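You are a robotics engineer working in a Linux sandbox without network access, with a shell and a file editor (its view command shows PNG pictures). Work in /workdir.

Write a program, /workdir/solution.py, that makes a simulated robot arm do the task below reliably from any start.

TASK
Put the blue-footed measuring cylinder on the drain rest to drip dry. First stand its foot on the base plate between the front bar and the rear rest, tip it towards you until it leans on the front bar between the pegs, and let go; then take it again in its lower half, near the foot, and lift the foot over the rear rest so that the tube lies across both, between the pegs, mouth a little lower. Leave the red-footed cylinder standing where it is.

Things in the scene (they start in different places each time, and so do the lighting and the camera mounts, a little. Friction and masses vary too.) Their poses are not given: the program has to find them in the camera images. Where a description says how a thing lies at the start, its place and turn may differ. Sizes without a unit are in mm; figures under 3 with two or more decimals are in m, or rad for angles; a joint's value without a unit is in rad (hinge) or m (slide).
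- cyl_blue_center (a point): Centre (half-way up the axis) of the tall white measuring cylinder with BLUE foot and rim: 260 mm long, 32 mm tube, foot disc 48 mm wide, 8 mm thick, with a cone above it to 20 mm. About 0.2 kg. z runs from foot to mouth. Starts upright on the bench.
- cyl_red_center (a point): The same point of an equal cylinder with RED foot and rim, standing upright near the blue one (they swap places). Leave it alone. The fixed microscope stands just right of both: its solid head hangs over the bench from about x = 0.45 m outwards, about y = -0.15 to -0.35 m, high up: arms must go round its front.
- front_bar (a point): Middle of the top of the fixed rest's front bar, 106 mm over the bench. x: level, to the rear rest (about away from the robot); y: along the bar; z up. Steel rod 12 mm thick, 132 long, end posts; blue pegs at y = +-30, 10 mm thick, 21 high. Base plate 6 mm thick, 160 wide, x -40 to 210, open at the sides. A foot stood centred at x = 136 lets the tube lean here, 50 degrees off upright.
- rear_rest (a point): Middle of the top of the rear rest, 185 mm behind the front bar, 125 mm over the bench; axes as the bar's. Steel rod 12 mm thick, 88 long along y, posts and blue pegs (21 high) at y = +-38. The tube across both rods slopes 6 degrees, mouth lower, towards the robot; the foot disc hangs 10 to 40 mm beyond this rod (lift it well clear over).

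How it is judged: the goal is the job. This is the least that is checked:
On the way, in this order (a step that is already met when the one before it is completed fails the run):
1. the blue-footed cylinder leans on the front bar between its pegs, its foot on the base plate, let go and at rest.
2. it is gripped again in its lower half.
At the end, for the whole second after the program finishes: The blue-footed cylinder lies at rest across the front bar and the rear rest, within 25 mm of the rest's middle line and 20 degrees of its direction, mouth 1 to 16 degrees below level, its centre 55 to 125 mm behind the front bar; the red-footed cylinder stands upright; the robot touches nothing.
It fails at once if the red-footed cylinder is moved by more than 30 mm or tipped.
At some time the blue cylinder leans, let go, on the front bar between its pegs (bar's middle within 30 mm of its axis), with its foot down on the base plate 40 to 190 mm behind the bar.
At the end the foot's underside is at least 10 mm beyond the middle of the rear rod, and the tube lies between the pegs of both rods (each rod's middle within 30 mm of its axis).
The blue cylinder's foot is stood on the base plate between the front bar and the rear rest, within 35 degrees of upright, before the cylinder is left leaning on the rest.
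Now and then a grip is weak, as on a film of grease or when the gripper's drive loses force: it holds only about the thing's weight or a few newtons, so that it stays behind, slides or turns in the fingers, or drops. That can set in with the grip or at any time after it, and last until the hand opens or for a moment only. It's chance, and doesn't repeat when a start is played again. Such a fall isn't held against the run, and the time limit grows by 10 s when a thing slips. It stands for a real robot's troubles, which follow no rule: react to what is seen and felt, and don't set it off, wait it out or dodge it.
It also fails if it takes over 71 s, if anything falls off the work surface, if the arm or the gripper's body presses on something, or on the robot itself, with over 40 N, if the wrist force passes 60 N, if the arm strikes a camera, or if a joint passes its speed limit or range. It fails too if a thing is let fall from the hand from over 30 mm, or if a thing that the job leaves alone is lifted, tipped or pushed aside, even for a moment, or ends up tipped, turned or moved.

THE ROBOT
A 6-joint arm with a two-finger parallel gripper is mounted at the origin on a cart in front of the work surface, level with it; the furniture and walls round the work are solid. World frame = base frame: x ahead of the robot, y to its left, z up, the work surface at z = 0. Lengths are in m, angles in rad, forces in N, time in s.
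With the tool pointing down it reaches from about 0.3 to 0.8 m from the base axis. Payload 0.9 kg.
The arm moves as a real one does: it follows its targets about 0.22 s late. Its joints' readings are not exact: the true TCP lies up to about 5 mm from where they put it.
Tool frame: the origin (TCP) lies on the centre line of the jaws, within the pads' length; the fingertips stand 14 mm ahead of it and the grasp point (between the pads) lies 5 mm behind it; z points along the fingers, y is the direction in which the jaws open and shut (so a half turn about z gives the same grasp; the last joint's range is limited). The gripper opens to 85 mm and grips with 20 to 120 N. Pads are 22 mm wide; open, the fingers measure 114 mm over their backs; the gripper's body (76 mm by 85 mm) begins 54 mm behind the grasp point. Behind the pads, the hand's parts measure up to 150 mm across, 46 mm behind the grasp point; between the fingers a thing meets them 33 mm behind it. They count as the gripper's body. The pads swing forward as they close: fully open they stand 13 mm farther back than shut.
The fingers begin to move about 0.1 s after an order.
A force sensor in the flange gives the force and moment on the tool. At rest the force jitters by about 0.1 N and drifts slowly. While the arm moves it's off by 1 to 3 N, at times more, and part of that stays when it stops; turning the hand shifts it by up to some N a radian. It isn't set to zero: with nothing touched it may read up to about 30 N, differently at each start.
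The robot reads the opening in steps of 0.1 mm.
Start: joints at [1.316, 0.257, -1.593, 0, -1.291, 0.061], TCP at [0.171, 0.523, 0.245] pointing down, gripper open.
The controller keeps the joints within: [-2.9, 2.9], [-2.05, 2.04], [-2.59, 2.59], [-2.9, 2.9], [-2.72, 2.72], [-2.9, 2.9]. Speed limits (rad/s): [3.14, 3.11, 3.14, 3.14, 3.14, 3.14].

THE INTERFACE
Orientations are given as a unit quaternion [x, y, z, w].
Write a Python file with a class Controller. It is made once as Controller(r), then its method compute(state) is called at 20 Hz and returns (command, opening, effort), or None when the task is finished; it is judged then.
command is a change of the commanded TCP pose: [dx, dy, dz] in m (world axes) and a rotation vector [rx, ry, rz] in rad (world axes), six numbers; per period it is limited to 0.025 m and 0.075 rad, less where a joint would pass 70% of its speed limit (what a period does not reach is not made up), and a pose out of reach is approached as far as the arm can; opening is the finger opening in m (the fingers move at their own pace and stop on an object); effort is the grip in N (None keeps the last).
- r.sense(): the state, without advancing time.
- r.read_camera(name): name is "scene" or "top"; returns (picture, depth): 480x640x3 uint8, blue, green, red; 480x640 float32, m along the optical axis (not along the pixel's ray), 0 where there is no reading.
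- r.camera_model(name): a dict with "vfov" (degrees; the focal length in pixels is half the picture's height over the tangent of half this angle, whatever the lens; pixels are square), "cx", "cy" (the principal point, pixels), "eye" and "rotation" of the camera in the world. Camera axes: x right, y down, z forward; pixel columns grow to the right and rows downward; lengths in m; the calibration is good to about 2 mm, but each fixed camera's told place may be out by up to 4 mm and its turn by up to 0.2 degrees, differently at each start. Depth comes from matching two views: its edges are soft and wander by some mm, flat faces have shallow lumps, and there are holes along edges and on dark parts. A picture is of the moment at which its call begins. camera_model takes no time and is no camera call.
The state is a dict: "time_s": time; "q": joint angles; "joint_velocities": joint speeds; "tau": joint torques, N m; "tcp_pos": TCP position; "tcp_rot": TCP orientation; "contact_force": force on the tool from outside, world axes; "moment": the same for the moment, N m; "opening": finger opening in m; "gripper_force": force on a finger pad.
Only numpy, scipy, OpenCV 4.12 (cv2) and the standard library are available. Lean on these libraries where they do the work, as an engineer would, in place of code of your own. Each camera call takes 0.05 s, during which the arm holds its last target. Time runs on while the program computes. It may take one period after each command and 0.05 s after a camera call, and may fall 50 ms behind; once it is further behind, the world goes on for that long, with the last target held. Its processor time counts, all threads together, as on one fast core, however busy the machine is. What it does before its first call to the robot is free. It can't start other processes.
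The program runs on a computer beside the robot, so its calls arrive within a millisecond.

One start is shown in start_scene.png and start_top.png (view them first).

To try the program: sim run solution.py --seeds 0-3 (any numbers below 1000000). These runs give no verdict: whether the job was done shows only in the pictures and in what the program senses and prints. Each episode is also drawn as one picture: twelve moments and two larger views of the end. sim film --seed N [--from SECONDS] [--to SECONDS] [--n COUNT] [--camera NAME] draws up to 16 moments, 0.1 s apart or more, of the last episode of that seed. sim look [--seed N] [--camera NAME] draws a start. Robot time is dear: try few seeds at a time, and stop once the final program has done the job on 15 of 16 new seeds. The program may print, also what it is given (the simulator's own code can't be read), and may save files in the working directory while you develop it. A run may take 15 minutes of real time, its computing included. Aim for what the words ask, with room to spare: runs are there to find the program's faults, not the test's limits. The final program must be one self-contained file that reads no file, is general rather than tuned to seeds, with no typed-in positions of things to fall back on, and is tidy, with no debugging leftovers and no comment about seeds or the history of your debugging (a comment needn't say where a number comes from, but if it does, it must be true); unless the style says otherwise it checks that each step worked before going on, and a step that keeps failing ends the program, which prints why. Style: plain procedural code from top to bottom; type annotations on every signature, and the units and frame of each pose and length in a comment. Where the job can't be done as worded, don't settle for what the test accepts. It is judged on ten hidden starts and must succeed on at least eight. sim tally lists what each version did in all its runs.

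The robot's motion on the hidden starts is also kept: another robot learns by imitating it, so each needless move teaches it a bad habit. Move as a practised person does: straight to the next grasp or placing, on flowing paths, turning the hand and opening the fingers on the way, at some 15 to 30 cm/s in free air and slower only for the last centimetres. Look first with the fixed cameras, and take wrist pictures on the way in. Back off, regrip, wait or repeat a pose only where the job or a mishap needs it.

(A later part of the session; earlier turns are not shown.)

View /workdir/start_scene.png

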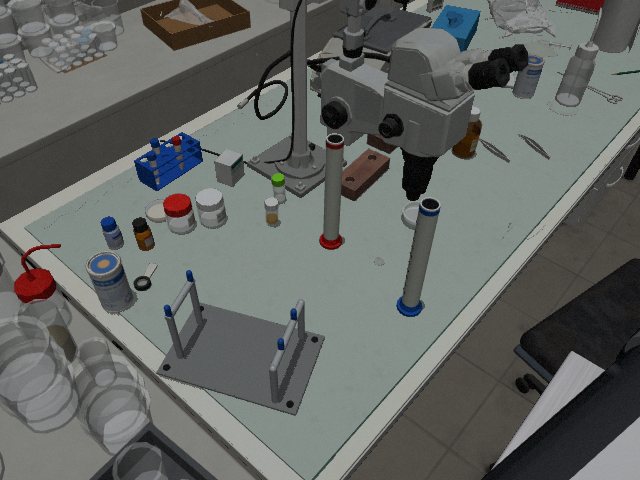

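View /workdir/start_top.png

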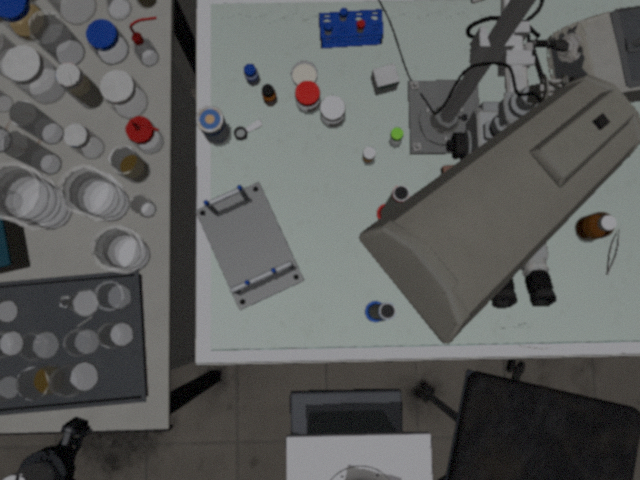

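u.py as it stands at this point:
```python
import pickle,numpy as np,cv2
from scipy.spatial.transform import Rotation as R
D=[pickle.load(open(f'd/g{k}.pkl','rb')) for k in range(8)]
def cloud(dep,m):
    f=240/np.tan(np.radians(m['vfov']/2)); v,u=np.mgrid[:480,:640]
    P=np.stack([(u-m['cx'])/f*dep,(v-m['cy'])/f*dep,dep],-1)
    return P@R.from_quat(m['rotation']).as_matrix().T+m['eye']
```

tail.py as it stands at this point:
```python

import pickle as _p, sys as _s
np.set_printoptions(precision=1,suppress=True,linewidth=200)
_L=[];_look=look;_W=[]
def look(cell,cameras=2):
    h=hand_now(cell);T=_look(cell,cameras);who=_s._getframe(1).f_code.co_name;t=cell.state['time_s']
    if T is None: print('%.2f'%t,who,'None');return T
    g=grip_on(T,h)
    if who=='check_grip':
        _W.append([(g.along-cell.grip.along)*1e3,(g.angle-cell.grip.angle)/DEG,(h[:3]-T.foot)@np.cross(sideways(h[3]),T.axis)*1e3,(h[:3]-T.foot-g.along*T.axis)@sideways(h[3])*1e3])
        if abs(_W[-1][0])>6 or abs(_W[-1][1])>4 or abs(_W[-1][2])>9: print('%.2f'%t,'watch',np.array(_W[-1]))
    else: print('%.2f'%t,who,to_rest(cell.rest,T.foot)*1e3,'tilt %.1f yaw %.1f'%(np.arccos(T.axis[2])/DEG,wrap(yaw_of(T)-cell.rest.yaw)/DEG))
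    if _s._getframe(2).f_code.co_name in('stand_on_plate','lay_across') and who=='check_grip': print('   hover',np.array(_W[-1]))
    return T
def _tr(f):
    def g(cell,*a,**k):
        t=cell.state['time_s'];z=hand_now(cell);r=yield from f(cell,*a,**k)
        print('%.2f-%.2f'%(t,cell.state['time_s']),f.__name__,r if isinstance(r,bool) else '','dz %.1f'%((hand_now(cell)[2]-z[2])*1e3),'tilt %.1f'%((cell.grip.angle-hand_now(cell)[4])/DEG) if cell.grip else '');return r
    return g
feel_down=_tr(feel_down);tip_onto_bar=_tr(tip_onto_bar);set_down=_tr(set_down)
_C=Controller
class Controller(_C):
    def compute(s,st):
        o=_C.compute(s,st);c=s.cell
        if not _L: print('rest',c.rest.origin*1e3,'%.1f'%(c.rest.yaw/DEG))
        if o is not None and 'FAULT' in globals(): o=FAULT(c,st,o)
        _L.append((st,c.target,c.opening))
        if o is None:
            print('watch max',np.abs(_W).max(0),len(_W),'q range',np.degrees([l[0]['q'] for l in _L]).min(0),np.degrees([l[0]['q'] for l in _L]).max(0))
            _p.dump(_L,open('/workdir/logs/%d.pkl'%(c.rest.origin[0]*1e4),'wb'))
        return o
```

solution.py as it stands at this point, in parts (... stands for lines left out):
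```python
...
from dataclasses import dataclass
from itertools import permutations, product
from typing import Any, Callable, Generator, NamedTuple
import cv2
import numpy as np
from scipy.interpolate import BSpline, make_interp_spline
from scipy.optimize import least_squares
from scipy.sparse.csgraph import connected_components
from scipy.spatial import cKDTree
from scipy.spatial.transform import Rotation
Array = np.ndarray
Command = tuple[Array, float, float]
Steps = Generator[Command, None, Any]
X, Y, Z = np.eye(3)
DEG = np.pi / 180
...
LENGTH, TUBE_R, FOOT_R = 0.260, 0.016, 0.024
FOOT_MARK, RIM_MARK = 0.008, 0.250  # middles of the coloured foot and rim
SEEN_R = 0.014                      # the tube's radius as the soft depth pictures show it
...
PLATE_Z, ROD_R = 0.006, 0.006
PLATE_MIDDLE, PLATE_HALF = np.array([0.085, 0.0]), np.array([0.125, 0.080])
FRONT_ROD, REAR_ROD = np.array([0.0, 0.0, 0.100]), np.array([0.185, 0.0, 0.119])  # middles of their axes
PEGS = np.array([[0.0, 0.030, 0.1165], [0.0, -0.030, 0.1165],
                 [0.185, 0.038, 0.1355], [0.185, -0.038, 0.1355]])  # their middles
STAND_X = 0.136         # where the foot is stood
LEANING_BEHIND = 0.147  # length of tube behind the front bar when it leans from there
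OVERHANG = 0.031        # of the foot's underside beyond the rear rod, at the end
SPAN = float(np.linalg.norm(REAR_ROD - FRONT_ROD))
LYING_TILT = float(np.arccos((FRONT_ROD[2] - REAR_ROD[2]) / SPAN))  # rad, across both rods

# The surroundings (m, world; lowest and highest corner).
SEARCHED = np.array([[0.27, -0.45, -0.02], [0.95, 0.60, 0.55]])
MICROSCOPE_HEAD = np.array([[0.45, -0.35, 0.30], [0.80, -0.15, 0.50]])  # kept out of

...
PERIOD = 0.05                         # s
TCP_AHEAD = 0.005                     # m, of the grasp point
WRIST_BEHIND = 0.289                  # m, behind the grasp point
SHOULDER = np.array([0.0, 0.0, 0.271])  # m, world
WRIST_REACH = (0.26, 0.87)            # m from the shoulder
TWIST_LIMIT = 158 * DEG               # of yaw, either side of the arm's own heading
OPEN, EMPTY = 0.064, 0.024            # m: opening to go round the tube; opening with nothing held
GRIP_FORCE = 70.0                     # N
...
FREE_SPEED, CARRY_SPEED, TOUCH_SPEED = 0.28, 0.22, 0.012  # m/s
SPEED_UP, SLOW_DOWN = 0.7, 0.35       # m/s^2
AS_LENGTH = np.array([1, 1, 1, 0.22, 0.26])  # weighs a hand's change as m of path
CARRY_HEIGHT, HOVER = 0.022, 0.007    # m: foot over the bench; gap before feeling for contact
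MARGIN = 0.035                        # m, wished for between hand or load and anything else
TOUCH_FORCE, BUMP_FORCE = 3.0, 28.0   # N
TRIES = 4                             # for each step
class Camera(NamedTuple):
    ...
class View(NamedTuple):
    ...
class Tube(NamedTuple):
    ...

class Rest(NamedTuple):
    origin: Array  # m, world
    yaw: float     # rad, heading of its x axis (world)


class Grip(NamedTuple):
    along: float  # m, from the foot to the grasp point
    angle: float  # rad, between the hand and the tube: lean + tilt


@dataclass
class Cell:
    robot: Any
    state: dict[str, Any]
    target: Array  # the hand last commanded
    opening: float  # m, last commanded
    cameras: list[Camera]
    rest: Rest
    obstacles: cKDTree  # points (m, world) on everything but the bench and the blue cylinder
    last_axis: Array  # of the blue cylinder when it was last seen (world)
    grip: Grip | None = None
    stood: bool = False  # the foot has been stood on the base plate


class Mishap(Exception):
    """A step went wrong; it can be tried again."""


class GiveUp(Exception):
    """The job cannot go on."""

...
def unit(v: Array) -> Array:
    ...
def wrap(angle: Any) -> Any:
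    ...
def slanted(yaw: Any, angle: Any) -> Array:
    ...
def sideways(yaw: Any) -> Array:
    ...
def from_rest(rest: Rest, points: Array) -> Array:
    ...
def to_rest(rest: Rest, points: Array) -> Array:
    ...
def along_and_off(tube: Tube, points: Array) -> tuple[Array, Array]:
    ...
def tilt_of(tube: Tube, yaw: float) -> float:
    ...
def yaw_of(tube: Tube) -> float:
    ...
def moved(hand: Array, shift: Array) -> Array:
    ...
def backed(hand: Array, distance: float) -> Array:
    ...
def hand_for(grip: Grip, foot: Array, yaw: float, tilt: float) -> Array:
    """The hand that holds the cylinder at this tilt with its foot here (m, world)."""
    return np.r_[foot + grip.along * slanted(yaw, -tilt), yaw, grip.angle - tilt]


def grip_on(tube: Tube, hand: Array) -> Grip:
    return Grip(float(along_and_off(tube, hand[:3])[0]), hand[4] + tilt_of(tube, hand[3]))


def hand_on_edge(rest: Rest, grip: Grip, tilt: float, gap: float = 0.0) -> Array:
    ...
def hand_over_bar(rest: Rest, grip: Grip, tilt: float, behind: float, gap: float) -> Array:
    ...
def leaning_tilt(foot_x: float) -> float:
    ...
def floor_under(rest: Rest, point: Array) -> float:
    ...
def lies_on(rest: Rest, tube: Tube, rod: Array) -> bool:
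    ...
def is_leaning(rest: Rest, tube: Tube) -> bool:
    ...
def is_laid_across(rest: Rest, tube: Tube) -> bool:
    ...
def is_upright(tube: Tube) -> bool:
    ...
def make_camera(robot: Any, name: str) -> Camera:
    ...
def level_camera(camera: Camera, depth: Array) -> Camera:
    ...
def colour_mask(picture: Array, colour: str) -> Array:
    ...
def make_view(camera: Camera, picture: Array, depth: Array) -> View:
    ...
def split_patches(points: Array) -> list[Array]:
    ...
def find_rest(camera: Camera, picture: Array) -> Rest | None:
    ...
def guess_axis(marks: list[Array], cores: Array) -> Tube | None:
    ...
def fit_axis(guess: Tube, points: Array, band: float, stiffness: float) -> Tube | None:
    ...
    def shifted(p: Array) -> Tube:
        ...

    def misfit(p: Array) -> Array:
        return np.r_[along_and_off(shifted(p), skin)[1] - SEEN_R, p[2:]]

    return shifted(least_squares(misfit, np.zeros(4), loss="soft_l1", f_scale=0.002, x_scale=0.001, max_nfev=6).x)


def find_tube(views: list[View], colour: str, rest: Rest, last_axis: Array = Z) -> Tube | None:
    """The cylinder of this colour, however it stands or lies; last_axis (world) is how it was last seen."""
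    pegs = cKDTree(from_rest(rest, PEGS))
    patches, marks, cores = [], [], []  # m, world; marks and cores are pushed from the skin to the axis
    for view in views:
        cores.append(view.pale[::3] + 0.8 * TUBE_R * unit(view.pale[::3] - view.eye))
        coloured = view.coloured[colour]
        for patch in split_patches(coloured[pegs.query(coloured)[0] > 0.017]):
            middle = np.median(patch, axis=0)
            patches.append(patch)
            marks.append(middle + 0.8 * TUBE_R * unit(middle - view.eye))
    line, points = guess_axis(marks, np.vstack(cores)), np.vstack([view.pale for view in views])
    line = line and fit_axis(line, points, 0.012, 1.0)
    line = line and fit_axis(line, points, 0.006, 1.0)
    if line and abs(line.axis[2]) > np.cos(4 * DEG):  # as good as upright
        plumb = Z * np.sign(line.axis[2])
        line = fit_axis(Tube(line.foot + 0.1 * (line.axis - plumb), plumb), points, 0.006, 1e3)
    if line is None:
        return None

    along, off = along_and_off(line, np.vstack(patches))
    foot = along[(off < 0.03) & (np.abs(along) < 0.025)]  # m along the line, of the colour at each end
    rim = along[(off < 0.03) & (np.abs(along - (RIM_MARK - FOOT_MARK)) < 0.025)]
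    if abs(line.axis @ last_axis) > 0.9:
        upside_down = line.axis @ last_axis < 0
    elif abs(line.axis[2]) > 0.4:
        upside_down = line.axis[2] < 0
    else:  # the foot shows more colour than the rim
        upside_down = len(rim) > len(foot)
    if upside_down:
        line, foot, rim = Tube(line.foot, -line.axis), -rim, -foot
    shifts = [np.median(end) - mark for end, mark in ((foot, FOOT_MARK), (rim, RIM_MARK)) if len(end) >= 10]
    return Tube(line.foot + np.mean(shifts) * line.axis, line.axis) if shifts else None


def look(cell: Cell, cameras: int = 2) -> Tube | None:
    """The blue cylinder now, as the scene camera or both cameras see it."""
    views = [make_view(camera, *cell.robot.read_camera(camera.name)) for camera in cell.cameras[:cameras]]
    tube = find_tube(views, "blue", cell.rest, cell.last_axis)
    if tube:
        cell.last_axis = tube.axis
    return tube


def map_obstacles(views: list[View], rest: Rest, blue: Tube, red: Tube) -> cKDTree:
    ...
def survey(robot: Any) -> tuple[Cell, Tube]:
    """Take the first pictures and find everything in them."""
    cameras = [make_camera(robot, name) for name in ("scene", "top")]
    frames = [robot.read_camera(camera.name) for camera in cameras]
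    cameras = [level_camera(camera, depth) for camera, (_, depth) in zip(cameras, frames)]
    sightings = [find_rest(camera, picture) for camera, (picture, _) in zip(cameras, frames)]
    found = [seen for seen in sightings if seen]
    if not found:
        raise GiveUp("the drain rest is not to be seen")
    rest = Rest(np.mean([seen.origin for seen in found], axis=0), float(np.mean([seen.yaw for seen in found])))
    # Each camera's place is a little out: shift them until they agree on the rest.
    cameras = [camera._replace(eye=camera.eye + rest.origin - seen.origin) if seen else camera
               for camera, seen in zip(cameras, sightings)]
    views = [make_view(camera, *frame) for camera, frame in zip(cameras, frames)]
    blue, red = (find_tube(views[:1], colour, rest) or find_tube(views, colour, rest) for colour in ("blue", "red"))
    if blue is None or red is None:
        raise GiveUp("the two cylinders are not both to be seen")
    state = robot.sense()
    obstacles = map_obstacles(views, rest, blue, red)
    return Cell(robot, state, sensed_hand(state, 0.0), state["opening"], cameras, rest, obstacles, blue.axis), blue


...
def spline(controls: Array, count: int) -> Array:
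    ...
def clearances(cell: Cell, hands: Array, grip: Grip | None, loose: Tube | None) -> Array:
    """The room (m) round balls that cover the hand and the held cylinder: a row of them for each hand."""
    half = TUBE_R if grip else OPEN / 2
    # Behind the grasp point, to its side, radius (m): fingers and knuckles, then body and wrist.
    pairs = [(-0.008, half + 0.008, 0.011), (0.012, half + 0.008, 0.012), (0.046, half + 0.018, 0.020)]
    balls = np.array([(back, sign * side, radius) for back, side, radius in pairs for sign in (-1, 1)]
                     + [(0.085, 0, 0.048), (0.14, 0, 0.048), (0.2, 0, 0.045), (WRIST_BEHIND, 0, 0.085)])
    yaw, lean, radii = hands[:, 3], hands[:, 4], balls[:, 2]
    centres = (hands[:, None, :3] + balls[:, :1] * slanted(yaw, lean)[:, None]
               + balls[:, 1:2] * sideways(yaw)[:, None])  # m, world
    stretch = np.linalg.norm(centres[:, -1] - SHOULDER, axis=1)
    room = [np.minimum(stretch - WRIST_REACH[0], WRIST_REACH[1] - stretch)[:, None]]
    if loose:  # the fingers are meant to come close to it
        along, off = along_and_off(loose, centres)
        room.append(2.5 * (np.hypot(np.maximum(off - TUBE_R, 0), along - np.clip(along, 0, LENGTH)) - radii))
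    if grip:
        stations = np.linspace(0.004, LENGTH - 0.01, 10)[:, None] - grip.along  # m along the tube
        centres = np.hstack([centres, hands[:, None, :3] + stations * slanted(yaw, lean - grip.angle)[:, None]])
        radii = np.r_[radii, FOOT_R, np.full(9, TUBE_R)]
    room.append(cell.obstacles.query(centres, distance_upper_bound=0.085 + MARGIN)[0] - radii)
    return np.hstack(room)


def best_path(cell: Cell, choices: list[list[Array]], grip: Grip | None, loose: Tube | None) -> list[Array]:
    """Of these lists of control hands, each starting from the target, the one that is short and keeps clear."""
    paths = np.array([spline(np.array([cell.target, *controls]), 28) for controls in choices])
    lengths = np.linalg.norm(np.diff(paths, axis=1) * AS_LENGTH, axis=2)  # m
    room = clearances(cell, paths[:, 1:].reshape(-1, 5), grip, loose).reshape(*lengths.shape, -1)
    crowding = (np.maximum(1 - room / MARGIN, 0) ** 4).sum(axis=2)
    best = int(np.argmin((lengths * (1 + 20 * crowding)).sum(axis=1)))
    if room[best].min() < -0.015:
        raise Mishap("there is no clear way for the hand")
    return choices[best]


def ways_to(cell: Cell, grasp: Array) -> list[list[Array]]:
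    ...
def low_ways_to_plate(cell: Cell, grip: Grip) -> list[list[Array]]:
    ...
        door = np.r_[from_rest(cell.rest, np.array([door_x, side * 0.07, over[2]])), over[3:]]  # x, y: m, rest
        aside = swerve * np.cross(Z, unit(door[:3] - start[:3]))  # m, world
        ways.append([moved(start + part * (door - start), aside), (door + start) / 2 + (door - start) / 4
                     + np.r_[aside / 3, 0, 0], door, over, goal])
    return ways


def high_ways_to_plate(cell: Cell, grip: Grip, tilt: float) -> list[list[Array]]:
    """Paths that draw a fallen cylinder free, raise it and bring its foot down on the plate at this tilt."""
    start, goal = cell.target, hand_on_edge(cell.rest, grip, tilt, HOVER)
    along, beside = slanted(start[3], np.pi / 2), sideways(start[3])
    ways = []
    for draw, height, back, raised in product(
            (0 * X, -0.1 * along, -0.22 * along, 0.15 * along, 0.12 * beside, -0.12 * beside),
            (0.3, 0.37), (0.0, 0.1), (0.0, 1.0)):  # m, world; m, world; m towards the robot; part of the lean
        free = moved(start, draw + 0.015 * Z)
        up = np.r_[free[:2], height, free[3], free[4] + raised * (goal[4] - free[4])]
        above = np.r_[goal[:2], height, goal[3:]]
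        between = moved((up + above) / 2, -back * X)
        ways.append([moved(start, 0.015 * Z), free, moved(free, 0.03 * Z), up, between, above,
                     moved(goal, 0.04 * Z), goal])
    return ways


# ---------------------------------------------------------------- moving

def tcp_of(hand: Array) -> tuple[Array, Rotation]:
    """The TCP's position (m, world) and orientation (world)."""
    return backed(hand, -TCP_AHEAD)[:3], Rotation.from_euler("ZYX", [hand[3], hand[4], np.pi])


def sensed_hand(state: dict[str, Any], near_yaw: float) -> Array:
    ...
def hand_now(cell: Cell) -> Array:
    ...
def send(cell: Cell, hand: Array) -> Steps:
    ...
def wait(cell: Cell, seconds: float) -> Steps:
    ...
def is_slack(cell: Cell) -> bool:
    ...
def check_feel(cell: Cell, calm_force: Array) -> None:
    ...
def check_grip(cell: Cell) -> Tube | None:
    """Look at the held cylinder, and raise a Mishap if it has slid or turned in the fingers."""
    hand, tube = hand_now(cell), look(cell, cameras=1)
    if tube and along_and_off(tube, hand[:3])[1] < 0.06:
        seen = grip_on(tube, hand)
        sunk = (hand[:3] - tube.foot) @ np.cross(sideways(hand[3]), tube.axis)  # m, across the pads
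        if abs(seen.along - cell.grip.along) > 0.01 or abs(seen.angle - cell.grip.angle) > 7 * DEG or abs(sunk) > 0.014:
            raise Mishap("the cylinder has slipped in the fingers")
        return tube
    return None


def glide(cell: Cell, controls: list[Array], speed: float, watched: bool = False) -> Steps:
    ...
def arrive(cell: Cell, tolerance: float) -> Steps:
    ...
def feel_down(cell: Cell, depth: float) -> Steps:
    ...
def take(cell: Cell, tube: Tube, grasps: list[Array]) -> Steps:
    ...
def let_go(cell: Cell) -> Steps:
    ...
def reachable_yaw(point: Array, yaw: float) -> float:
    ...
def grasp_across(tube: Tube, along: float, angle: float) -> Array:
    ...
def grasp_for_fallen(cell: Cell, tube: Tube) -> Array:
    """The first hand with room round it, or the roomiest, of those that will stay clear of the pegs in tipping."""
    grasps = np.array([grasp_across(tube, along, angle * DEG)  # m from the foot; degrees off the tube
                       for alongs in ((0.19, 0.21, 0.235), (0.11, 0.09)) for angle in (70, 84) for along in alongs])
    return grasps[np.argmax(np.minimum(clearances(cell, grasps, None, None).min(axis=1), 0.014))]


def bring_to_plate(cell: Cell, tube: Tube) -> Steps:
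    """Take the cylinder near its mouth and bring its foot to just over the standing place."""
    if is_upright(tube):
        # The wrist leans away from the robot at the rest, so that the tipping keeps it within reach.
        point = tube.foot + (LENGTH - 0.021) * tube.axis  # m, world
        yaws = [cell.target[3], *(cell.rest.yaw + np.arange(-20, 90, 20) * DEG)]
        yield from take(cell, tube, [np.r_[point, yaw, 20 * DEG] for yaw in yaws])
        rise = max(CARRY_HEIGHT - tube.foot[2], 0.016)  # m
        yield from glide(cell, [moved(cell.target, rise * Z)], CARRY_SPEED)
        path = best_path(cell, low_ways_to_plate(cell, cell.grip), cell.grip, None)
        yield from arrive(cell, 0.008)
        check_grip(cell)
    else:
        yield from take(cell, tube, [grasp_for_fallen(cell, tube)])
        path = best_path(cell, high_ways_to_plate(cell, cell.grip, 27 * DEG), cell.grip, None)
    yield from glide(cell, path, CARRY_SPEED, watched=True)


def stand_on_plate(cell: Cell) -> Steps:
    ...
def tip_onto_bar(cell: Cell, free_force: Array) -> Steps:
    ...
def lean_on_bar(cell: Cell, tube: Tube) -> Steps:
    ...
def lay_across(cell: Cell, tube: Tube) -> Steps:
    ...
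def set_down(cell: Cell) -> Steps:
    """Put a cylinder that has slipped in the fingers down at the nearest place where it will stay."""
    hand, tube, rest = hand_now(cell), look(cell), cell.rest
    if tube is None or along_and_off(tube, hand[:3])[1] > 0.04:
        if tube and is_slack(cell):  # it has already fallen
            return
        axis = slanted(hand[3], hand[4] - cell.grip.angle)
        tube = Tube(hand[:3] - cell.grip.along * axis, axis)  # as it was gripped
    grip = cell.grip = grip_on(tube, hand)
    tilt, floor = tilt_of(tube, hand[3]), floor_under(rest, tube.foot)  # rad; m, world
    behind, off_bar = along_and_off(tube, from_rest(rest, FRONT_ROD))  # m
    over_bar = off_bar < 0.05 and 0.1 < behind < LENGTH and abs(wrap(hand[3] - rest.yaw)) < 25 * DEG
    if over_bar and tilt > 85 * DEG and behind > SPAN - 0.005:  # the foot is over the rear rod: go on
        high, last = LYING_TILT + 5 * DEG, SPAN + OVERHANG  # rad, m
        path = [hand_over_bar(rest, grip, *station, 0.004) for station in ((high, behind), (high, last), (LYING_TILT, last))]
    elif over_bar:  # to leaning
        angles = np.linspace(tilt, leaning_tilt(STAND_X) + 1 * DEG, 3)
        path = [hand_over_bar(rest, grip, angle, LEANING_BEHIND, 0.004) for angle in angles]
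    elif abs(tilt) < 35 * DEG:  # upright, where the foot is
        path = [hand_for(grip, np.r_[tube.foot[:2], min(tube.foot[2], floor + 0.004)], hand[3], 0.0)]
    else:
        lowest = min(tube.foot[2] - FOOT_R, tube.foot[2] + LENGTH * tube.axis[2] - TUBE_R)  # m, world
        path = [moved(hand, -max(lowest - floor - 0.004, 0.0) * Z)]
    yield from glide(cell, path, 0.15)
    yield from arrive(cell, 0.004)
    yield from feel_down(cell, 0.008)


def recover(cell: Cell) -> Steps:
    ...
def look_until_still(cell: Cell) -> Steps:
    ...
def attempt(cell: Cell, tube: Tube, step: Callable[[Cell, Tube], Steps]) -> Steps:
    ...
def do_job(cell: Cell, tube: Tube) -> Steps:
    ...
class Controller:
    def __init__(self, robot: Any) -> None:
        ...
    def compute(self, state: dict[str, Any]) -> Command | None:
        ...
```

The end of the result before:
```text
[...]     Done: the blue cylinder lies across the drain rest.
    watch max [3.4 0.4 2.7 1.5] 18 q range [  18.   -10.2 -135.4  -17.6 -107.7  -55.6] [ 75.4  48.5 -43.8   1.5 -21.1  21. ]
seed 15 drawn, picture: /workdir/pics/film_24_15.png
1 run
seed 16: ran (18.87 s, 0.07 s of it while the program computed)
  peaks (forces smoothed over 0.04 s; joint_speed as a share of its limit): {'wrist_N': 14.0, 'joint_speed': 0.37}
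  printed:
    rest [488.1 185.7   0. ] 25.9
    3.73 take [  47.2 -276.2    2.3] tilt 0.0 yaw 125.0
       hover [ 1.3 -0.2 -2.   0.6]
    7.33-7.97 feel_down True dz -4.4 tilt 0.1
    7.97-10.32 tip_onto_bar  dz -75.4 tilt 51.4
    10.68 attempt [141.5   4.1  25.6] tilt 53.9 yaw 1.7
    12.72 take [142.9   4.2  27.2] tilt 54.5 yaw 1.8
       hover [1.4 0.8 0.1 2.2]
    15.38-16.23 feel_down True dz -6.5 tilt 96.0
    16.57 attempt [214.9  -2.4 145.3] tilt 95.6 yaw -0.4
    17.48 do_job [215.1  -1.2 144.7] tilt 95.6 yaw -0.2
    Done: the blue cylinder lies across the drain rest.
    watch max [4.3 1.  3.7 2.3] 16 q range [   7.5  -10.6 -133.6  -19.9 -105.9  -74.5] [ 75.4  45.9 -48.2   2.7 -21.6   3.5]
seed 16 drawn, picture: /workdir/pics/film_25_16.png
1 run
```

```bash
cd /workdir; cat > ed.py <<'E'
s=open('solution.py').read()
def rep(a,b):
    global s
    assert s.count(a)==1,(s.count(a),a); s=s.replace(a,b)
rep('''def find_tube(views: list[View], colour: str, rest: Rest, last_axis: Array = Z) -> Tube | None:
    """The cylinder of this colour, however it stands or lies; last_axis (world) is how it was last seen."""
    pegs = cKDTree(from_rest(rest, PEGS))
''','''def find_tube(views: list[View], colour: str, decoys: cKDTree, last_axis: Array = Z) -> Tube | None:
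    """The cylinder of this colour, however it stands or lies.

    Colour near the decoys (m, world) is passed over; last_axis (world) is how it was last seen.
    """
''')
rep("pegs.query(coloured)[0]","decoys.query(coloured)[0]")
rep('"blue", cell.rest, cell.last_axis','"blue", cell.decoys, cell.last_axis')
rep('''    blue, red = (find_tube(views[:1], colour, rest) or find_tube(views, colour, rest) for colour in ("blue", "red"))
''','''    pegs = cKDTree(from_rest(rest, PEGS))
    blue, red = (find_standing(views, colour, pegs) for colour in ("blue", "red"))
''')
rep('''    state = robot.sense()
    obstacles = map_obstacles(views, rest, blue, red)
    return Cell(robot, state, sensed_hand(state, 0.0), state["opening"], cameras, rest, obstacles, blue.axis), blue
''','''    other_blue = np.vstack([view.coloured["blue"] for view in views])  # m, world
    other_blue = other_blue[(along_and_off(blue, other_blue)[1] > 0.06) & (pegs.query(other_blue)[0] > 0.06)]
    state = robot.sense()
    return Cell(robot, state, sensed_hand(state, 0.0), state["opening"], cameras, rest,
                map_obstacles(views, rest, blue, red), cKDTree(np.vstack([pegs.data, other_blue])), blue.axis), blue
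''')
rep('''def look(cell''','''def find_standing(views: list[View], colour: str, decoys: cKDTree) -> Tube | None:
    """The cylinder of this colour that stands on the bench, from the scene camera alone if it is clear there."""
    for chosen in (views[:1], views):
        tube = find_tube(chosen, colour, decoys)
        if tube and is_upright(tube) and abs(tube.foot[2]) < 0.012:
            return tube._replace(foot=tube.foot * [1, 1, 0])
    return None


def look(cell''')
rep('''    last_axis: Array  # of''','''    decoys: cKDTree  # points (m, world) on the pegs and other blue things
    last_axis: Array  # of''')
rep('''    along: float  # m, from the foot to the grasp point
    angle: float  # rad, between the hand and the tube: lean + tilt
''','''    along: float  # m, of the grasp point from the foot
    above: float  # m, of the grasp point from the axis, on the side that tipping turns up
    angle: float  # rad, between the hand and the tube: lean + tilt
''')
rep('''    return np.r_[foot + grip.along * slanted(yaw, -tilt), yaw, grip.angle - tilt]
''','''    point = foot + grip.along * slanted(yaw, -tilt) + grip.above * slanted(yaw, np.pi / 2 - tilt)
    return np.r_[point, yaw, grip.angle - tilt]


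def held_tube(grip: Grip, hands: Array) -> Tube:
    """Where this grip puts the cylinder, for one hand or a row of them."""
    yaw, tilt = hands[..., 3], grip.angle - hands[..., 4]
    axis = slanted(yaw, -tilt)
    return Tube(hands[..., :3] - grip.along * axis - grip.above * slanted(yaw, np.pi / 2 - tilt), axis)
''')
rep('''    return Grip(float(along_and_off(tube, hand[:3])[0]), hand[4] + tilt_of(tube, hand[3]))
''','''    offset, tilt = hand[:3] - tube.foot, tilt_of(tube, hand[3])
    return Grip(float(offset @ tube.axis), float(offset @ slanted(hand[3], np.pi / 2 - tilt)), hand[4] + tilt)
''')
rep('''        stations = np.linspace(0.004, LENGTH - 0.01, 10)[:, None] - grip.along  # m along the tube
        centres = np.hstack([centres, hands[:, None, :3] + stations * slanted(yaw, lean - grip.angle)[:, None]])
''','''        held, stations = held_tube(grip, hands), np.linspace(0.004, LENGTH - 0.01, 10)  # m along the tube
        centres = np.hstack([centres, held.foot[:, None] + stations[:, None] * held.axis[:, None]])
''')
rep('''        seen = grip_on(tube, hand)
        sunk = (hand[:3] - tube.foot) @ np.cross(sideways(hand[3]), tube.axis)  # m, across the pads
        if abs(seen.along - cell.grip.along) > 0.01 or abs(seen.angle - cell.grip.angle) > 7 * DEG or abs(sunk) > 0.014:
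''','''        if np.any(np.abs(np.subtract(grip_on(tube, hand), cell.grip)) > SLIP):
''')
rep('''        axis = slanted(hand[3], hand[4] - cell.grip.angle)
        tube = Tube(hand[:3] - cell.grip.along * axis, axis)  # as it was gripped
''','''        tube = held_tube(cell.grip, hand)
''')
rep('''class Mishap(''','''SLIP = Grip(0.010, 0.014, 7 * DEG)  # a grip that has changed by more has slipped


class Mishap(''')
rep("elif abs(tilt) < 35 * DEG:","elif abs(tilt) < 35 * DEG and grip.angle < 55 * DEG:")
rep("over_bar = off_bar < 0.05 and 0.1 < behind < LENGTH and abs(","over_bar = off_bar < 0.08 and tilt > 20 * DEG and 0.06 < behind < LENGTH and abs(")
rep("3.0, 28.0 ","3.0, 24.0 ")
open('solution.py','w').write(s)
s=open('tail.py').read()
rep("(h[:3]-T.foot)@np.cross(sideways(h[3]),T.axis)*1e3","(g.above-cell.grip.above)*1e3")
open('tail.py','w').write(s)
E
python3 ed.py
cat > t3.py <<'E'
from u import D
from solution import *
import time,collections
np.set_printoptions(precision=1,suppress=True,linewidth=160)
class Rb:
    def __init__(s,d): s.d=d
    def camera_model(s,n): return s.d[n+'_m']
    def read_camera(s,n): return s.d[n][0]
    def sense(s): return s.d['state']
rng=np.random.default_rng(0);res=[];tt=[]
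def ev(cell,ch,g,l):
    try: t=time.time();r=best_path(cell,ch,g,l);tt.append(time.time()-t)
    except Mishap: return None,-99,None
    P=spline(np.array([cell.target,*r]),120);c=clearances(cell,P,g,l);i=np.unravel_index(c.argmin(),c.shape)
    return r,c.min()*1e3,tuple(map(int,i))
for d in D:
    cell,b=survey(Rb(d));n=0
    while n<15:
        goal=from_rest(cell.rest,np.array([.136,0,0]));f=b.foot+rng.uniform(0,1)*(goal-b.foot)+np.r_[rng.normal(0,.02,2),0]
        h=rng.uniform(-np.pi,np.pi);T=Tube(np.r_[f[:2],.024+floor_under(cell.rest,f)],slanted(h,91.8*DEG))
        if cell.obstacles.query(T.foot+np.linspace(0,.26,30)[:,None]*T.axis)[0].min()<.017 or (T.foot+.26*T.axis)[0]<.34: continue
        n+=1;cell.target=np.r_[f[:2]+unit(goal-b.foot)[:2]*.05,.26,cell.rest.yaw+.3,20*DEG]
        G=grasp_for_fallen(cell,T);r,c1,i1=ev(cell,ways_to(cell,G),None,T);cell.target=G;g=grip_on(T,G)
        r,c2,i2=ev(cell,high_ways_to_plate(cell,g,27*DEG),g,None);res.append((c1,c2))
        if min(c1,c2)<2: print(T.foot*1e3,'h %.0f'%(h/DEG),'s %.0f a %.0f'%(g.along*1e3,g.angle/DEG),'%.0f'%c1,i1,'%.0f'%c2,i2)
res=np.array(res);print((res.min(1)>0).mean(),(res==-99).mean(0),max(tt))
E
OMP_NUM_THREADS=1 python3 t3.py
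```

```text
[595.9 -52.5  24. ] h -68 s 235 a 70 -99 None -99 None
[610.9 -70.8  24. ] h -94 s 235 a 70 -99 None -99 None
[606.3 223.8  30. ] h -126 s 110 a 84 -9 (119, 17) -99 None
[627.5 264.9  30. ] h 131 s 110 a 84 -0 (119, 17) -99 None
[581.6 228.3  30. ] h -96 s 110 a 84 21 (119, 17) -99 None
[607.3 251.9  30. ] h -25 s 190 a 84 19 (119, 17) 1 (0, 20)
[569.1  95.5  24. ] h -76 s 110 a 84 13 (111, 20) -99 None
[638.5 -80.6  24. ] h -164 s 210 a 70 -99 None -3 (13, 11)
[641.7 -36.2  24. ] h -81 s 235 a 70 -99 None -99 None
[586.5 119.2  30. ] h -83 s 90 a 84 11 (119, 20) -99 None
[609.9 156.   30. ] h 137 s 190 a 70 33 (118, 1) -3 (41, 11)
[ 623.8 -103.9   24. ] h -157 s 190 a 70 -99 None 16 (0, 10)
[626.8  -6.2  24. ] h 150 s 90 a 84 3 (119, 17) -99 None
[567.6  27.1  24. ] h 63 s 210 a 70 23 (119, 17) -12 (9, 15)
[649.4 -22.7  24. ] h 3 s 90 a 84 21 (119, 16) -99 None
[583.8 148.4  30. ] h -109 s 190 a 84 -15 (93, 16) -3 (14, 10)
[607.  169.7  30. ] h 178 s 190 a 70 22 (119, 12) -11 (38, 16)
[589.  189.3  30. ] h 124 s 90 a 84 15 (114, 15) -99 None
[625.5  20.2  24. ] h -136 s 90 a 84 -7 (113, 20) -99 None
[615.9 185.5  30. ] h 179 s 210 a 70 25 (119, 12) -11 (38, 16)
[618.7  30.3  24. ] h 4 s 90 a 84 9 (119, 16) -99 None
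[588.3 233.4  30. ] h 32 s 110 a 84 20 (119, 17) -8 (41, 12)
[708.7   5.3  24. ] h 31 s 90 a 84 13 (119, 16) -99 None
[576.8 241.   30. ] h 116 s 90 a 84 21 (119, 17) -99 None
[606.9 227.7  30. ] h 140 s 110 a 70 26 (112, 16) -1 (39, 20)
[634.8 118.2  24. ] h 31 s 190 a 84 -1 (104, 0) 6 (0, 0)
[581.  90.  24.] h -110 s 90 a 84 -10 (119, 20) -99 None
[640.5 231.2  30. ] h 123 s 110 a 84 22 (119, 17) -13 (40, 19)
[637.2 113.2  24. ] h -124 s 90 a 84 17 (119, 20) -99 None
[621.6  40.   24. ] h 114 s 90 a 84 -5 (114, 15) -99 None
[560.5  27.   24. ] h -111 s 90 a 84 -99 None -99 None
[607.9  54.2  24. ] h -71 s 90 a 84 -4 (111, 20) -99 None
[593.8  -1.3  24. ] h -86 s 90 a 84 -99 None -99 None
[614.2 102.7  24. ] h -114 s 90 a 84 9 (119, 20) -99 None
[560.6 -15.5  24. ] h 4 s 190 a 84 10 (119, 16) 1 (0, 14)
[567.3  48.   24. ] h -66 s 90 a 84 -99 None -99 None
[595.1  61.2  24. ] h -97 s 90 a 84 -5 (111, 20) -99 None
[583.8   1.3  24. ] h 106 s 235 a 84 -99 None -7 (9, 5)
[563.3 -10.6  24. ] h -114 s 235 a 70 -99 None -99 None
[595.7 111.3  24. ] h -97 s 90 a 84 18 (119, 20) -99 None
[474.4 -80.3  24. ] h -18 s 90 a 84 -99 None -99 None
[609.  234.3  30. ] h 140 s 90 a 84 -5 (114, 15) -99 None
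[447.1 -93.   24. ] h -36 s 190 a 70 -99 None -99 None
[433.4 -63.7  24. ] h -92 s 235 a 70 -99 None -99 None
[608.1 262.8  30. ] h -170 s 190 a 70 31 (2, 0) -11 (39, 15)
[606.6 231.9  30. ] h -99 s 110 a 84 1 (119, 16) -1 (113, 0)
[548.5  66.4  24. ] h -81 s 90 a 84 -8 (89, 15) -99 None
[585.3 151.5  24. ] h -26 s 190 a 70 1 (103, 0) 15 (22, 0)
[536.1  87.3  24. ] h -108 s 90 a 84 27 (111, 20) -99 None
[585.3 196.4  30. ] h 78 s 90 a 84 -12 (111, 16) -99 None
[587.1 261.3  30. ] h -136 s 190 a 70 23 (119, 20) -15 (39, 15)
[603.9 -62.4  24. ] h -132 s 235 a 70 -99 None -9 (0, 10)
[625.3 283.6  30. ] h 102 s 90 a 84 -99 None -99 None
[569.3 -86.7  24. ] h -135 s 210 a 70 -99 None -0 (65, 11)
[610.  197.5  30. ] h 98 s 90 a 84 -16 (112, 16) -99 None
[585.7 170.6  30. ] h 89 s 90 a 84 2 (111, 16) -99 None
[638.7  46.1  24. ] h -105 s 90 a 84 -99 None -99 None
[612.2 135.6  24. ] h -122 s 110 a 84 33 (119, 2) 2 (113, 0)
0.55 [0.1 0.3] 0.0631709098815918
```

```bash
cd /workdir; cat > ed.py <<'E'
s=open('solution.py').read()
def rep(a,b):
    global s
    assert s.count(a)==1,(s.count(a),a); s=s.replace(a,b)
i=s.index('def high_ways_to_plate');j=s.index('# ---------------------------------------------------------------- moving')
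s=s[:i]+'''def high_ways_to_plate(cell: Cell, grip: Grip) -> list[list[Array]]:
    """Paths that draw a fallen cylinder free, raise it, turn it and bring its foot down on the plate."""
    start, goal = cell.target, hand_on_edge(cell.rest, grip, FALLEN_STAND_TILT, HOVER)
    along, beside = slanted(start[3], np.pi / 2), sideways(start[3])
    draws = [0 * X, *(length * along for length in (-0.22, -0.12, -0.05, 0.06, 0.15)),
             *(length * beside for length in (-0.1, -0.04, 0.04, 0.1))]  # m, world
    ways = []
    for draw, height, back, lean in product(draws, (0.24, 0.34), (0.0, 0.1), (0.0, 25 * DEG)):  # m, m, m, rad
        free = moved(start, draw + 0.015 * Z)
        up = np.r_[free[:2], height, free[3], lean]
        above = np.r_[goal[:2], height, goal[3], 25 * DEG]
        between = moved((up + above) / 2, -back * X)
        ways.append([moved(start, 0.015 * Z), free, moved(free, 0.03 * Z), moved(free, 0.14 * Z), up, between,
                     above, moved(goal, 0.04 * Z), goal])
    return ways


'''+s[j:]
rep("high_ways_to_plate(cell, cell.grip, 27 * DEG)","high_ways_to_plate(cell, cell.grip)")
rep('''    grasps = np.array([grasp_across(tube, along, angle * DEG)  # m from the foot; degrees off the tube
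                       for alongs in ((0.19, 0.21, 0.235), (0.11, 0.09)) for angle in (70, 84) for along in alongs])
    return grasps[np.argmax(np.minimum(clearances(cell, grasps, None, None).min(axis=1), 0.014))]
''','''    choices = [*product((70, 84), (0.19, 0.21, 0.235)), (92, 0.21), (92, 0.235), (70, 0.11), (80, 0.11)]
    grasps = np.array([grasp_across(tube, along, angle * DEG) for angle, along in choices])  # degrees, m
    stands = np.array([hand_on_edge(cell.rest, grip_on(tube, grasp), FALLEN_STAND_TILT) for grasp in grasps])
    room = np.hstack([clearances(cell, hands, None, None) for hands in (grasps, stands)]).min(axis=1)  # m
    return grasps[np.argmax(np.minimum(room, 0.014))]
''')
rep('''SPAN = float''','''FALLEN_STAND_TILT = 28 * DEG  # at which a cylinder that was picked up lying is stood
SPAN = float''')
rep("controls]), 28) for","controls]), 5 * len(choices[0]) + 5) for")
open('solution.py','w').write(s)
E
python3 ed.py; sed -i 's/,g,27\*DEG)/,g)/' t3.py;OMP_NUM_THREADS=1 python3 t3.py
```

```text
[ 611.3 -114.3   24. ] h 53 s 190 a 84 4 (119, 16) -5 (109, 11)
[595.9 -52.5  24. ] h -68 s 235 a 70 -99 None -99 None
[586.3 103.8  24. ] h -51 s 110 a 70 -10 (105, 20) -0 (0, 10)
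[610.9 -70.8  24. ] h -94 s 235 a 70 -99 None -99 None
[606.3 223.8  30. ] h -126 s 210 a 92 -4 (119, 20) -12 (109, 11)
[627.5 264.9  30. ] h 131 s 110 a 80 -4 (119, 17) -13 (38, 19)
[581.6 228.3  30. ] h -96 s 210 a 92 -3 (119, 20) -13 (109, 11)
[612.1 215.5  30. ] h 14 s 110 a 70 -8 (100, 0) 10 (1, 0)
[607.3 251.9  30. ] h -25 s 190 a 84 19 (119, 17) -6 (109, 11)
[611.  288.1  30. ] h -93 s 190 a 84 33 (118, 1) -3 (109, 11)
[569.1  95.5  24. ] h -76 s 110 a 80 -8 (110, 20) -7 (119, 10)
[638.5 -80.6  24. ] h -164 s 210 a 70 -99 None -3 (12, 11)
[641.7 -36.2  24. ] h -81 s 235 a 70 -99 None -99 None
[586.5 119.2  30. ] h -83 s 110 a 80 -3 (119, 20) -3 (0, 10)
[ 623.8 -103.9   24. ] h -157 s 190 a 70 -99 None 15 (108, 11)
[626.8  -6.2  24. ] h 150 s 235 a 70 -11 (119, 14) -10 (0, 6)
[567.6  27.1  24. ] h 63 s 210 a 70 23 (119, 17) -12 (10, 15)
[649.4 -22.7  24. ] h 3 s 110 a 80 3 (119, 16) -11 (31, 20)
[583.8 148.4  30. ] h -109 s 210 a 92 -14 (93, 16) -12 (109, 11)
[635.3 143.4  24. ] h -114 s 210 a 92 9 (90, 16) -14 (109, 11)
[581.3 157.3  30. ] h 113 s 190 a 84 15 (119, 17) -4 (109, 11)
[607.  169.7  30. ] h 178 s 190 a 70 22 (119, 12) -11 (38, 16)
[598.1 129.   24. ] h 25 s 190 a 84 20 (119, 16) -7 (109, 11)
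[625.5  20.2  24. ] h -136 s 235 a 70 -99 None -15 (0, 10)
[615.9 185.5  30. ] h 179 s 210 a 70 25 (119, 12) -11 (38, 16)
[618.7  30.3  24. ] h 4 s 110 a 70 8 (119, 16) -13 (5, 19)
[588.3 233.4  30. ] h 32 s 110 a 80 26 (119, 17) -11 (9, 12)
[708.7   5.3  24. ] h 31 s 110 a 80 -0 (101, 0) -4 (26, 20)
[636.9  89.6  24. ] h -110 s 110 a 80 -8 (110, 20) -4 (0, 10)
[576.8 241.   30. ] h 116 s 110 a 80 -2 (119, 17) -13 (38, 20)
[684.9   8.6  24. ] h 65 s 190 a 84 33 (119, 1) -6 (109, 11)
[652.1 107.1  24. ] h -98 s 110 a 80 1 (110, 20) 6 (0, 10)
[614.6 155.3  24. ] h 13 s 210 a 92 15 (114, 15) -99 None
[634.8 118.2  24. ] h 31 s 210 a 92 17 (119, 17) -99 None
[613.  152.6  30. ] h -77 s 210 a 92 14 (119, 20) -13 (109, 11)
[581.  90.  24.] h -110 s 110 a 80 -12 (119, 20) -12 (0, 10)
[640.5 231.2  30. ] h 123 s 110 a 80 17 (119, 17) -14 (38, 20)
[637.2 113.2  24. ] h -124 s 110 a 80 -8 (119, 20) -8 (0, 10)
[640.4 185.4  30. ] h -47 s 190 a 84 15 (119, 15) -5 (109, 11)
[596.4  36.3  24. ] h 38 s 210 a 84 22 (107, 15) -12 (108, 11)
[621.6  40.   24. ] h 114 s 190 a 84 -16 (114, 15) -6 (0, 7)
[560.5  27.   24. ] h -111 s 110 a 80 -99 None -99 None
[595.4  16.9  24. ] h 28 s 190 a 84 32 (119, 16) -6 (109, 11)
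[607.9  54.2  24. ] h -71 s 110 a 80 -99 None -99 None
[593.8  -1.3  24. ] h -86 s 235 a 70 -99 None -99 None
[614.2 102.7  24. ] h -114 s 110 a 80 -3 (119, 20) -3 (0, 10)
[560.6 -15.5  24. ] h 4 s 190 a 84 10 (119, 16) -6 (109, 11)
[567.3  48.   24. ] h -66 s 110 a 80 -99 None -99 None
[619.  113.8  24. ] h -127 s 210 a 92 12 (119, 20) -13 (109, 11)
[595.1  61.2  24. ] h -97 s 110 a 80 -99 None -99 None
[601.4 167.9  30. ] h -83 s 110 a 80 -1 (119, 20) -1 (0, 10)
[615.3  63.   24. ] h 58 s 210 a 70 6 (105, 0) -2 (106, 11)
[583.8   1.3  24. ] h 106 s 235 a 84 -99 None -99 None
[632.2 217.7  30. ] h -15 s 210 a 92 17 (105, 0) -99 None
[605.3 129.   24. ] h 31 s 190 a 84 25 (103, 0) -7 (109, 11)
[563.3 -10.6  24. ] h -114 s 235 a 70 -99 None -99 None
[565.5 124.2  24. ] h 92 s 190 a 84 20 (118, 16) -5 (109, 11)
[474.4 -80.3  24. ] h -18 s 235 a 84 -99 None -99 None
[609.  234.3  30. ] h 140 s 190 a 84 -99 None -9 (0, 7)
[447.1 -93.   24. ] h -36 s 190 a 70 -99 None -99 None
[433.4 -63.7  24. ] h -92 s 235 a 70 -99 None -99 None
[608.1 262.8  30. ] h -170 s 190 a 70 31 (2, 0) -11 (9, 16)
[572.9 128.7  24. ] h 106 s 210 a 92 21 (114, 15) -99 None
[548.5  66.4  24. ] h -81 s 110 a 80 -99 None -99 None
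[585.3 151.5  24. ] h -26 s 190 a 70 1 (103, 0) 10 (100, 11)
[536.1  87.3  24. ] h -108 s 110 a 80 -13 (110, 20) -8 (0, 10)
[503.8  79.8  24. ] h -12 s 210 a 70 22 (84, 12) 2 (107, 11)
[585.3 196.4  30. ] h 78 s 110 a 70 -15 (110, 16) -14 (0, 6)
[587.1 261.3  30. ] h -136 s 190 a 70 23 (119, 20) -9 (37, 15)
[603.9 -62.4  24. ] h -132 s 235 a 70 -99 None -9 (0, 10)
[625.3 283.6  30. ] h 102 s 210 a 84 -99 None -99 None
[569.3 -86.7  24. ] h -135 s 210 a 70 -99 None 9 (83, 15)
[610.  197.5  30. ] h 98 s 110 a 80 -99 None -8 (2, 6)
[585.7 170.6  30. ] h 89 s 110 a 80 -8 (111, 16) 8 (0, 7)
[638.7  46.1  24. ] h -105 s 110 a 80 -99 None -99 None
[603.1 175.5  24. ] h -62 s 190 a 84 33 (119, 2) -5 (109, 11)
0.39166666666666666 [0.2 0.2] 0.1683661937713623
```

```bash
cd /workdir; cat > ed.py <<'E'
s=open('solution.py').read()
def rep(a,b):
    global s
    assert s.count(a)==1,(s.count(a),a); s=s.replace(a,b)
rep('''    ways = []
    for draw, height, back, lean''','''    above, between_rods = (hand_for(grip, from_rest(cell.rest, np.array(foot)), cell.rest.yaw, tilt) for foot, tilt in (
        ([0.11, 0.0, 0.17], max(grip.angle - 30 * DEG, FALLEN_STAND_TILT)), ([0.115, 0.0, 0.07], FALLEN_STAND_TILT)))  # m, rest
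    ways = []
    for draw, height, back, lean''')
rep('''        above = np.r_[goal[:2], height, goal[3], 25 * DEG]
''','')
rep("above, moved(goal, 0.04 * Z), goal])","above, between_rods, moved(goal, 0.02 * Z), goal])")
open('solution.py','w').write(s)
E
python3 ed.py; OMP_NUM_THREADS=1 python3 t3.py | awk '{print}' | tail -60
```

```text
[595.9 -52.5  24. ] h -68 s 235 a 70 -99 None -99 None
[586.3 103.8  24. ] h -51 s 110 a 70 -10 (105, 20) -0 (0, 10)
[610.9 -70.8  24. ] h -94 s 235 a 70 -99 None -99 None
[606.3 223.8  30. ] h -126 s 210 a 92 -4 (119, 20) -4 (0, 10)
[627.5 264.9  30. ] h 131 s 110 a 80 -4 (119, 17) -12 (33, 19)
[581.6 228.3  30. ] h -96 s 210 a 92 -3 (119, 20) -3 (0, 10)
[612.1 215.5  30. ] h 14 s 110 a 70 -8 (100, 0) 10 (1, 0)
[607.3 251.9  30. ] h -25 s 190 a 84 19 (119, 17) 1 (0, 20)
[569.1  95.5  24. ] h -76 s 110 a 80 -8 (110, 20) -7 (119, 10)
[638.5 -80.6  24. ] h -164 s 210 a 70 -99 None -4 (10, 11)
[641.7 -36.2  24. ] h -81 s 235 a 70 -99 None -99 None
[586.5 119.2  30. ] h -83 s 110 a 80 -3 (119, 20) -3 (0, 10)
[ 623.8 -103.9   24. ] h -157 s 190 a 70 -99 None 16 (0, 10)
[626.8  -6.2  24. ] h 150 s 235 a 70 -11 (119, 14) -10 (0, 6)
[567.6  27.1  24. ] h 63 s 210 a 70 23 (119, 17) -11 (9, 15)
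[649.4 -22.7  24. ] h 3 s 110 a 80 3 (119, 16) -11 (27, 20)
[583.8 148.4  30. ] h -109 s 210 a 92 -14 (93, 16) -3 (0, 10)
[607.  169.7  30. ] h 178 s 190 a 70 22 (119, 12) -11 (33, 16)
[625.5  20.2  24. ] h -136 s 235 a 70 -99 None -15 (0, 10)
[615.9 185.5  30. ] h 179 s 210 a 70 25 (119, 12) -12 (33, 16)
[618.7  30.3  24. ] h 4 s 110 a 70 8 (119, 16) -12 (6, 19)
[588.3 233.4  30. ] h 32 s 110 a 80 26 (119, 17) -11 (8, 12)
[708.7   5.3  24. ] h 31 s 110 a 80 -0 (101, 0) -4 (22, 20)
[636.9  89.6  24. ] h -110 s 110 a 80 -8 (110, 20) -4 (0, 10)
[576.8 241.   30. ] h 116 s 110 a 80 -2 (119, 17) -12 (33, 20)
[652.1 107.1  24. ] h -98 s 110 a 80 1 (110, 20) 6 (0, 10)
[614.6 155.3  24. ] h 13 s 210 a 92 15 (114, 15) -11 (2, 12)
[581.  90.  24.] h -110 s 110 a 80 -12 (119, 20) -12 (0, 10)
[640.5 231.2  30. ] h 123 s 110 a 80 17 (119, 17) -14 (33, 20)
[637.2 113.2  24. ] h -124 s 110 a 80 -8 (119, 20) -8 (0, 10)
[621.6  40.   24. ] h 114 s 190 a 84 -16 (114, 15) -6 (0, 7)
[560.5  27.   24. ] h -111 s 110 a 80 -99 None -99 None
[607.9  54.2  24. ] h -71 s 110 a 80 -99 None -99 None
[593.8  -1.3  24. ] h -86 s 235 a 70 -99 None -99 None
[614.2 102.7  24. ] h -114 s 110 a 80 -3 (119, 20) -3 (0, 10)
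[560.6 -15.5  24. ] h 4 s 190 a 84 10 (119, 16) 1 (0, 14)
[567.3  48.   24. ] h -66 s 110 a 80 -99 None -99 None
[595.1  61.2  24. ] h -97 s 110 a 80 -99 None -99 None
[601.4 167.9  30. ] h -83 s 110 a 80 -1 (119, 20) -1 (0, 10)
[583.8   1.3  24. ] h 106 s 235 a 84 -99 None -5 (0, 7)
[563.3 -10.6  24. ] h -114 s 235 a 70 -99 None -99 None
[474.4 -80.3  24. ] h -18 s 235 a 84 -99 None -99 None
[609.  234.3  30. ] h 140 s 190 a 84 -99 None -9 (0, 7)
[447.1 -93.   24. ] h -36 s 190 a 70 -99 None -99 None
[433.4 -63.7  24. ] h -92 s 235 a 70 -99 None -99 None
[608.1 262.8  30. ] h -170 s 190 a 70 31 (2, 0) -11 (7, 16)
[548.5  66.4  24. ] h -81 s 110 a 80 -99 None -99 None
[585.3 151.5  24. ] h -26 s 190 a 70 1 (103, 0) 16 (0, 0)
[536.1  87.3  24. ] h -108 s 110 a 80 -13 (110, 20) -8 (0, 10)
[585.3 196.4  30. ] h 78 s 110 a 70 -15 (110, 16) -14 (0, 6)
[587.1 261.3  30. ] h -136 s 190 a 70 23 (119, 20) -9 (33, 15)
[603.9 -62.4  24. ] h -132 s 235 a 70 -99 None -9 (0, 10)
[625.3 283.6  30. ] h 102 s 210 a 84 -99 None -99 None
[569.3 -86.7  24. ] h -135 s 210 a 70 -99 None 7 (69, 8)
[610.  197.5  30. ] h 98 s 110 a 80 -99 None -8 (0, 6)
[585.7 170.6  30. ] h 89 s 110 a 80 -8 (111, 16) 8 (0, 7)
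[638.7  46.1  24. ] h -105 s 110 a 80 -99 None -99 None
0.5583333333333333 [0.2 0.1] 0.16536760330200195
```

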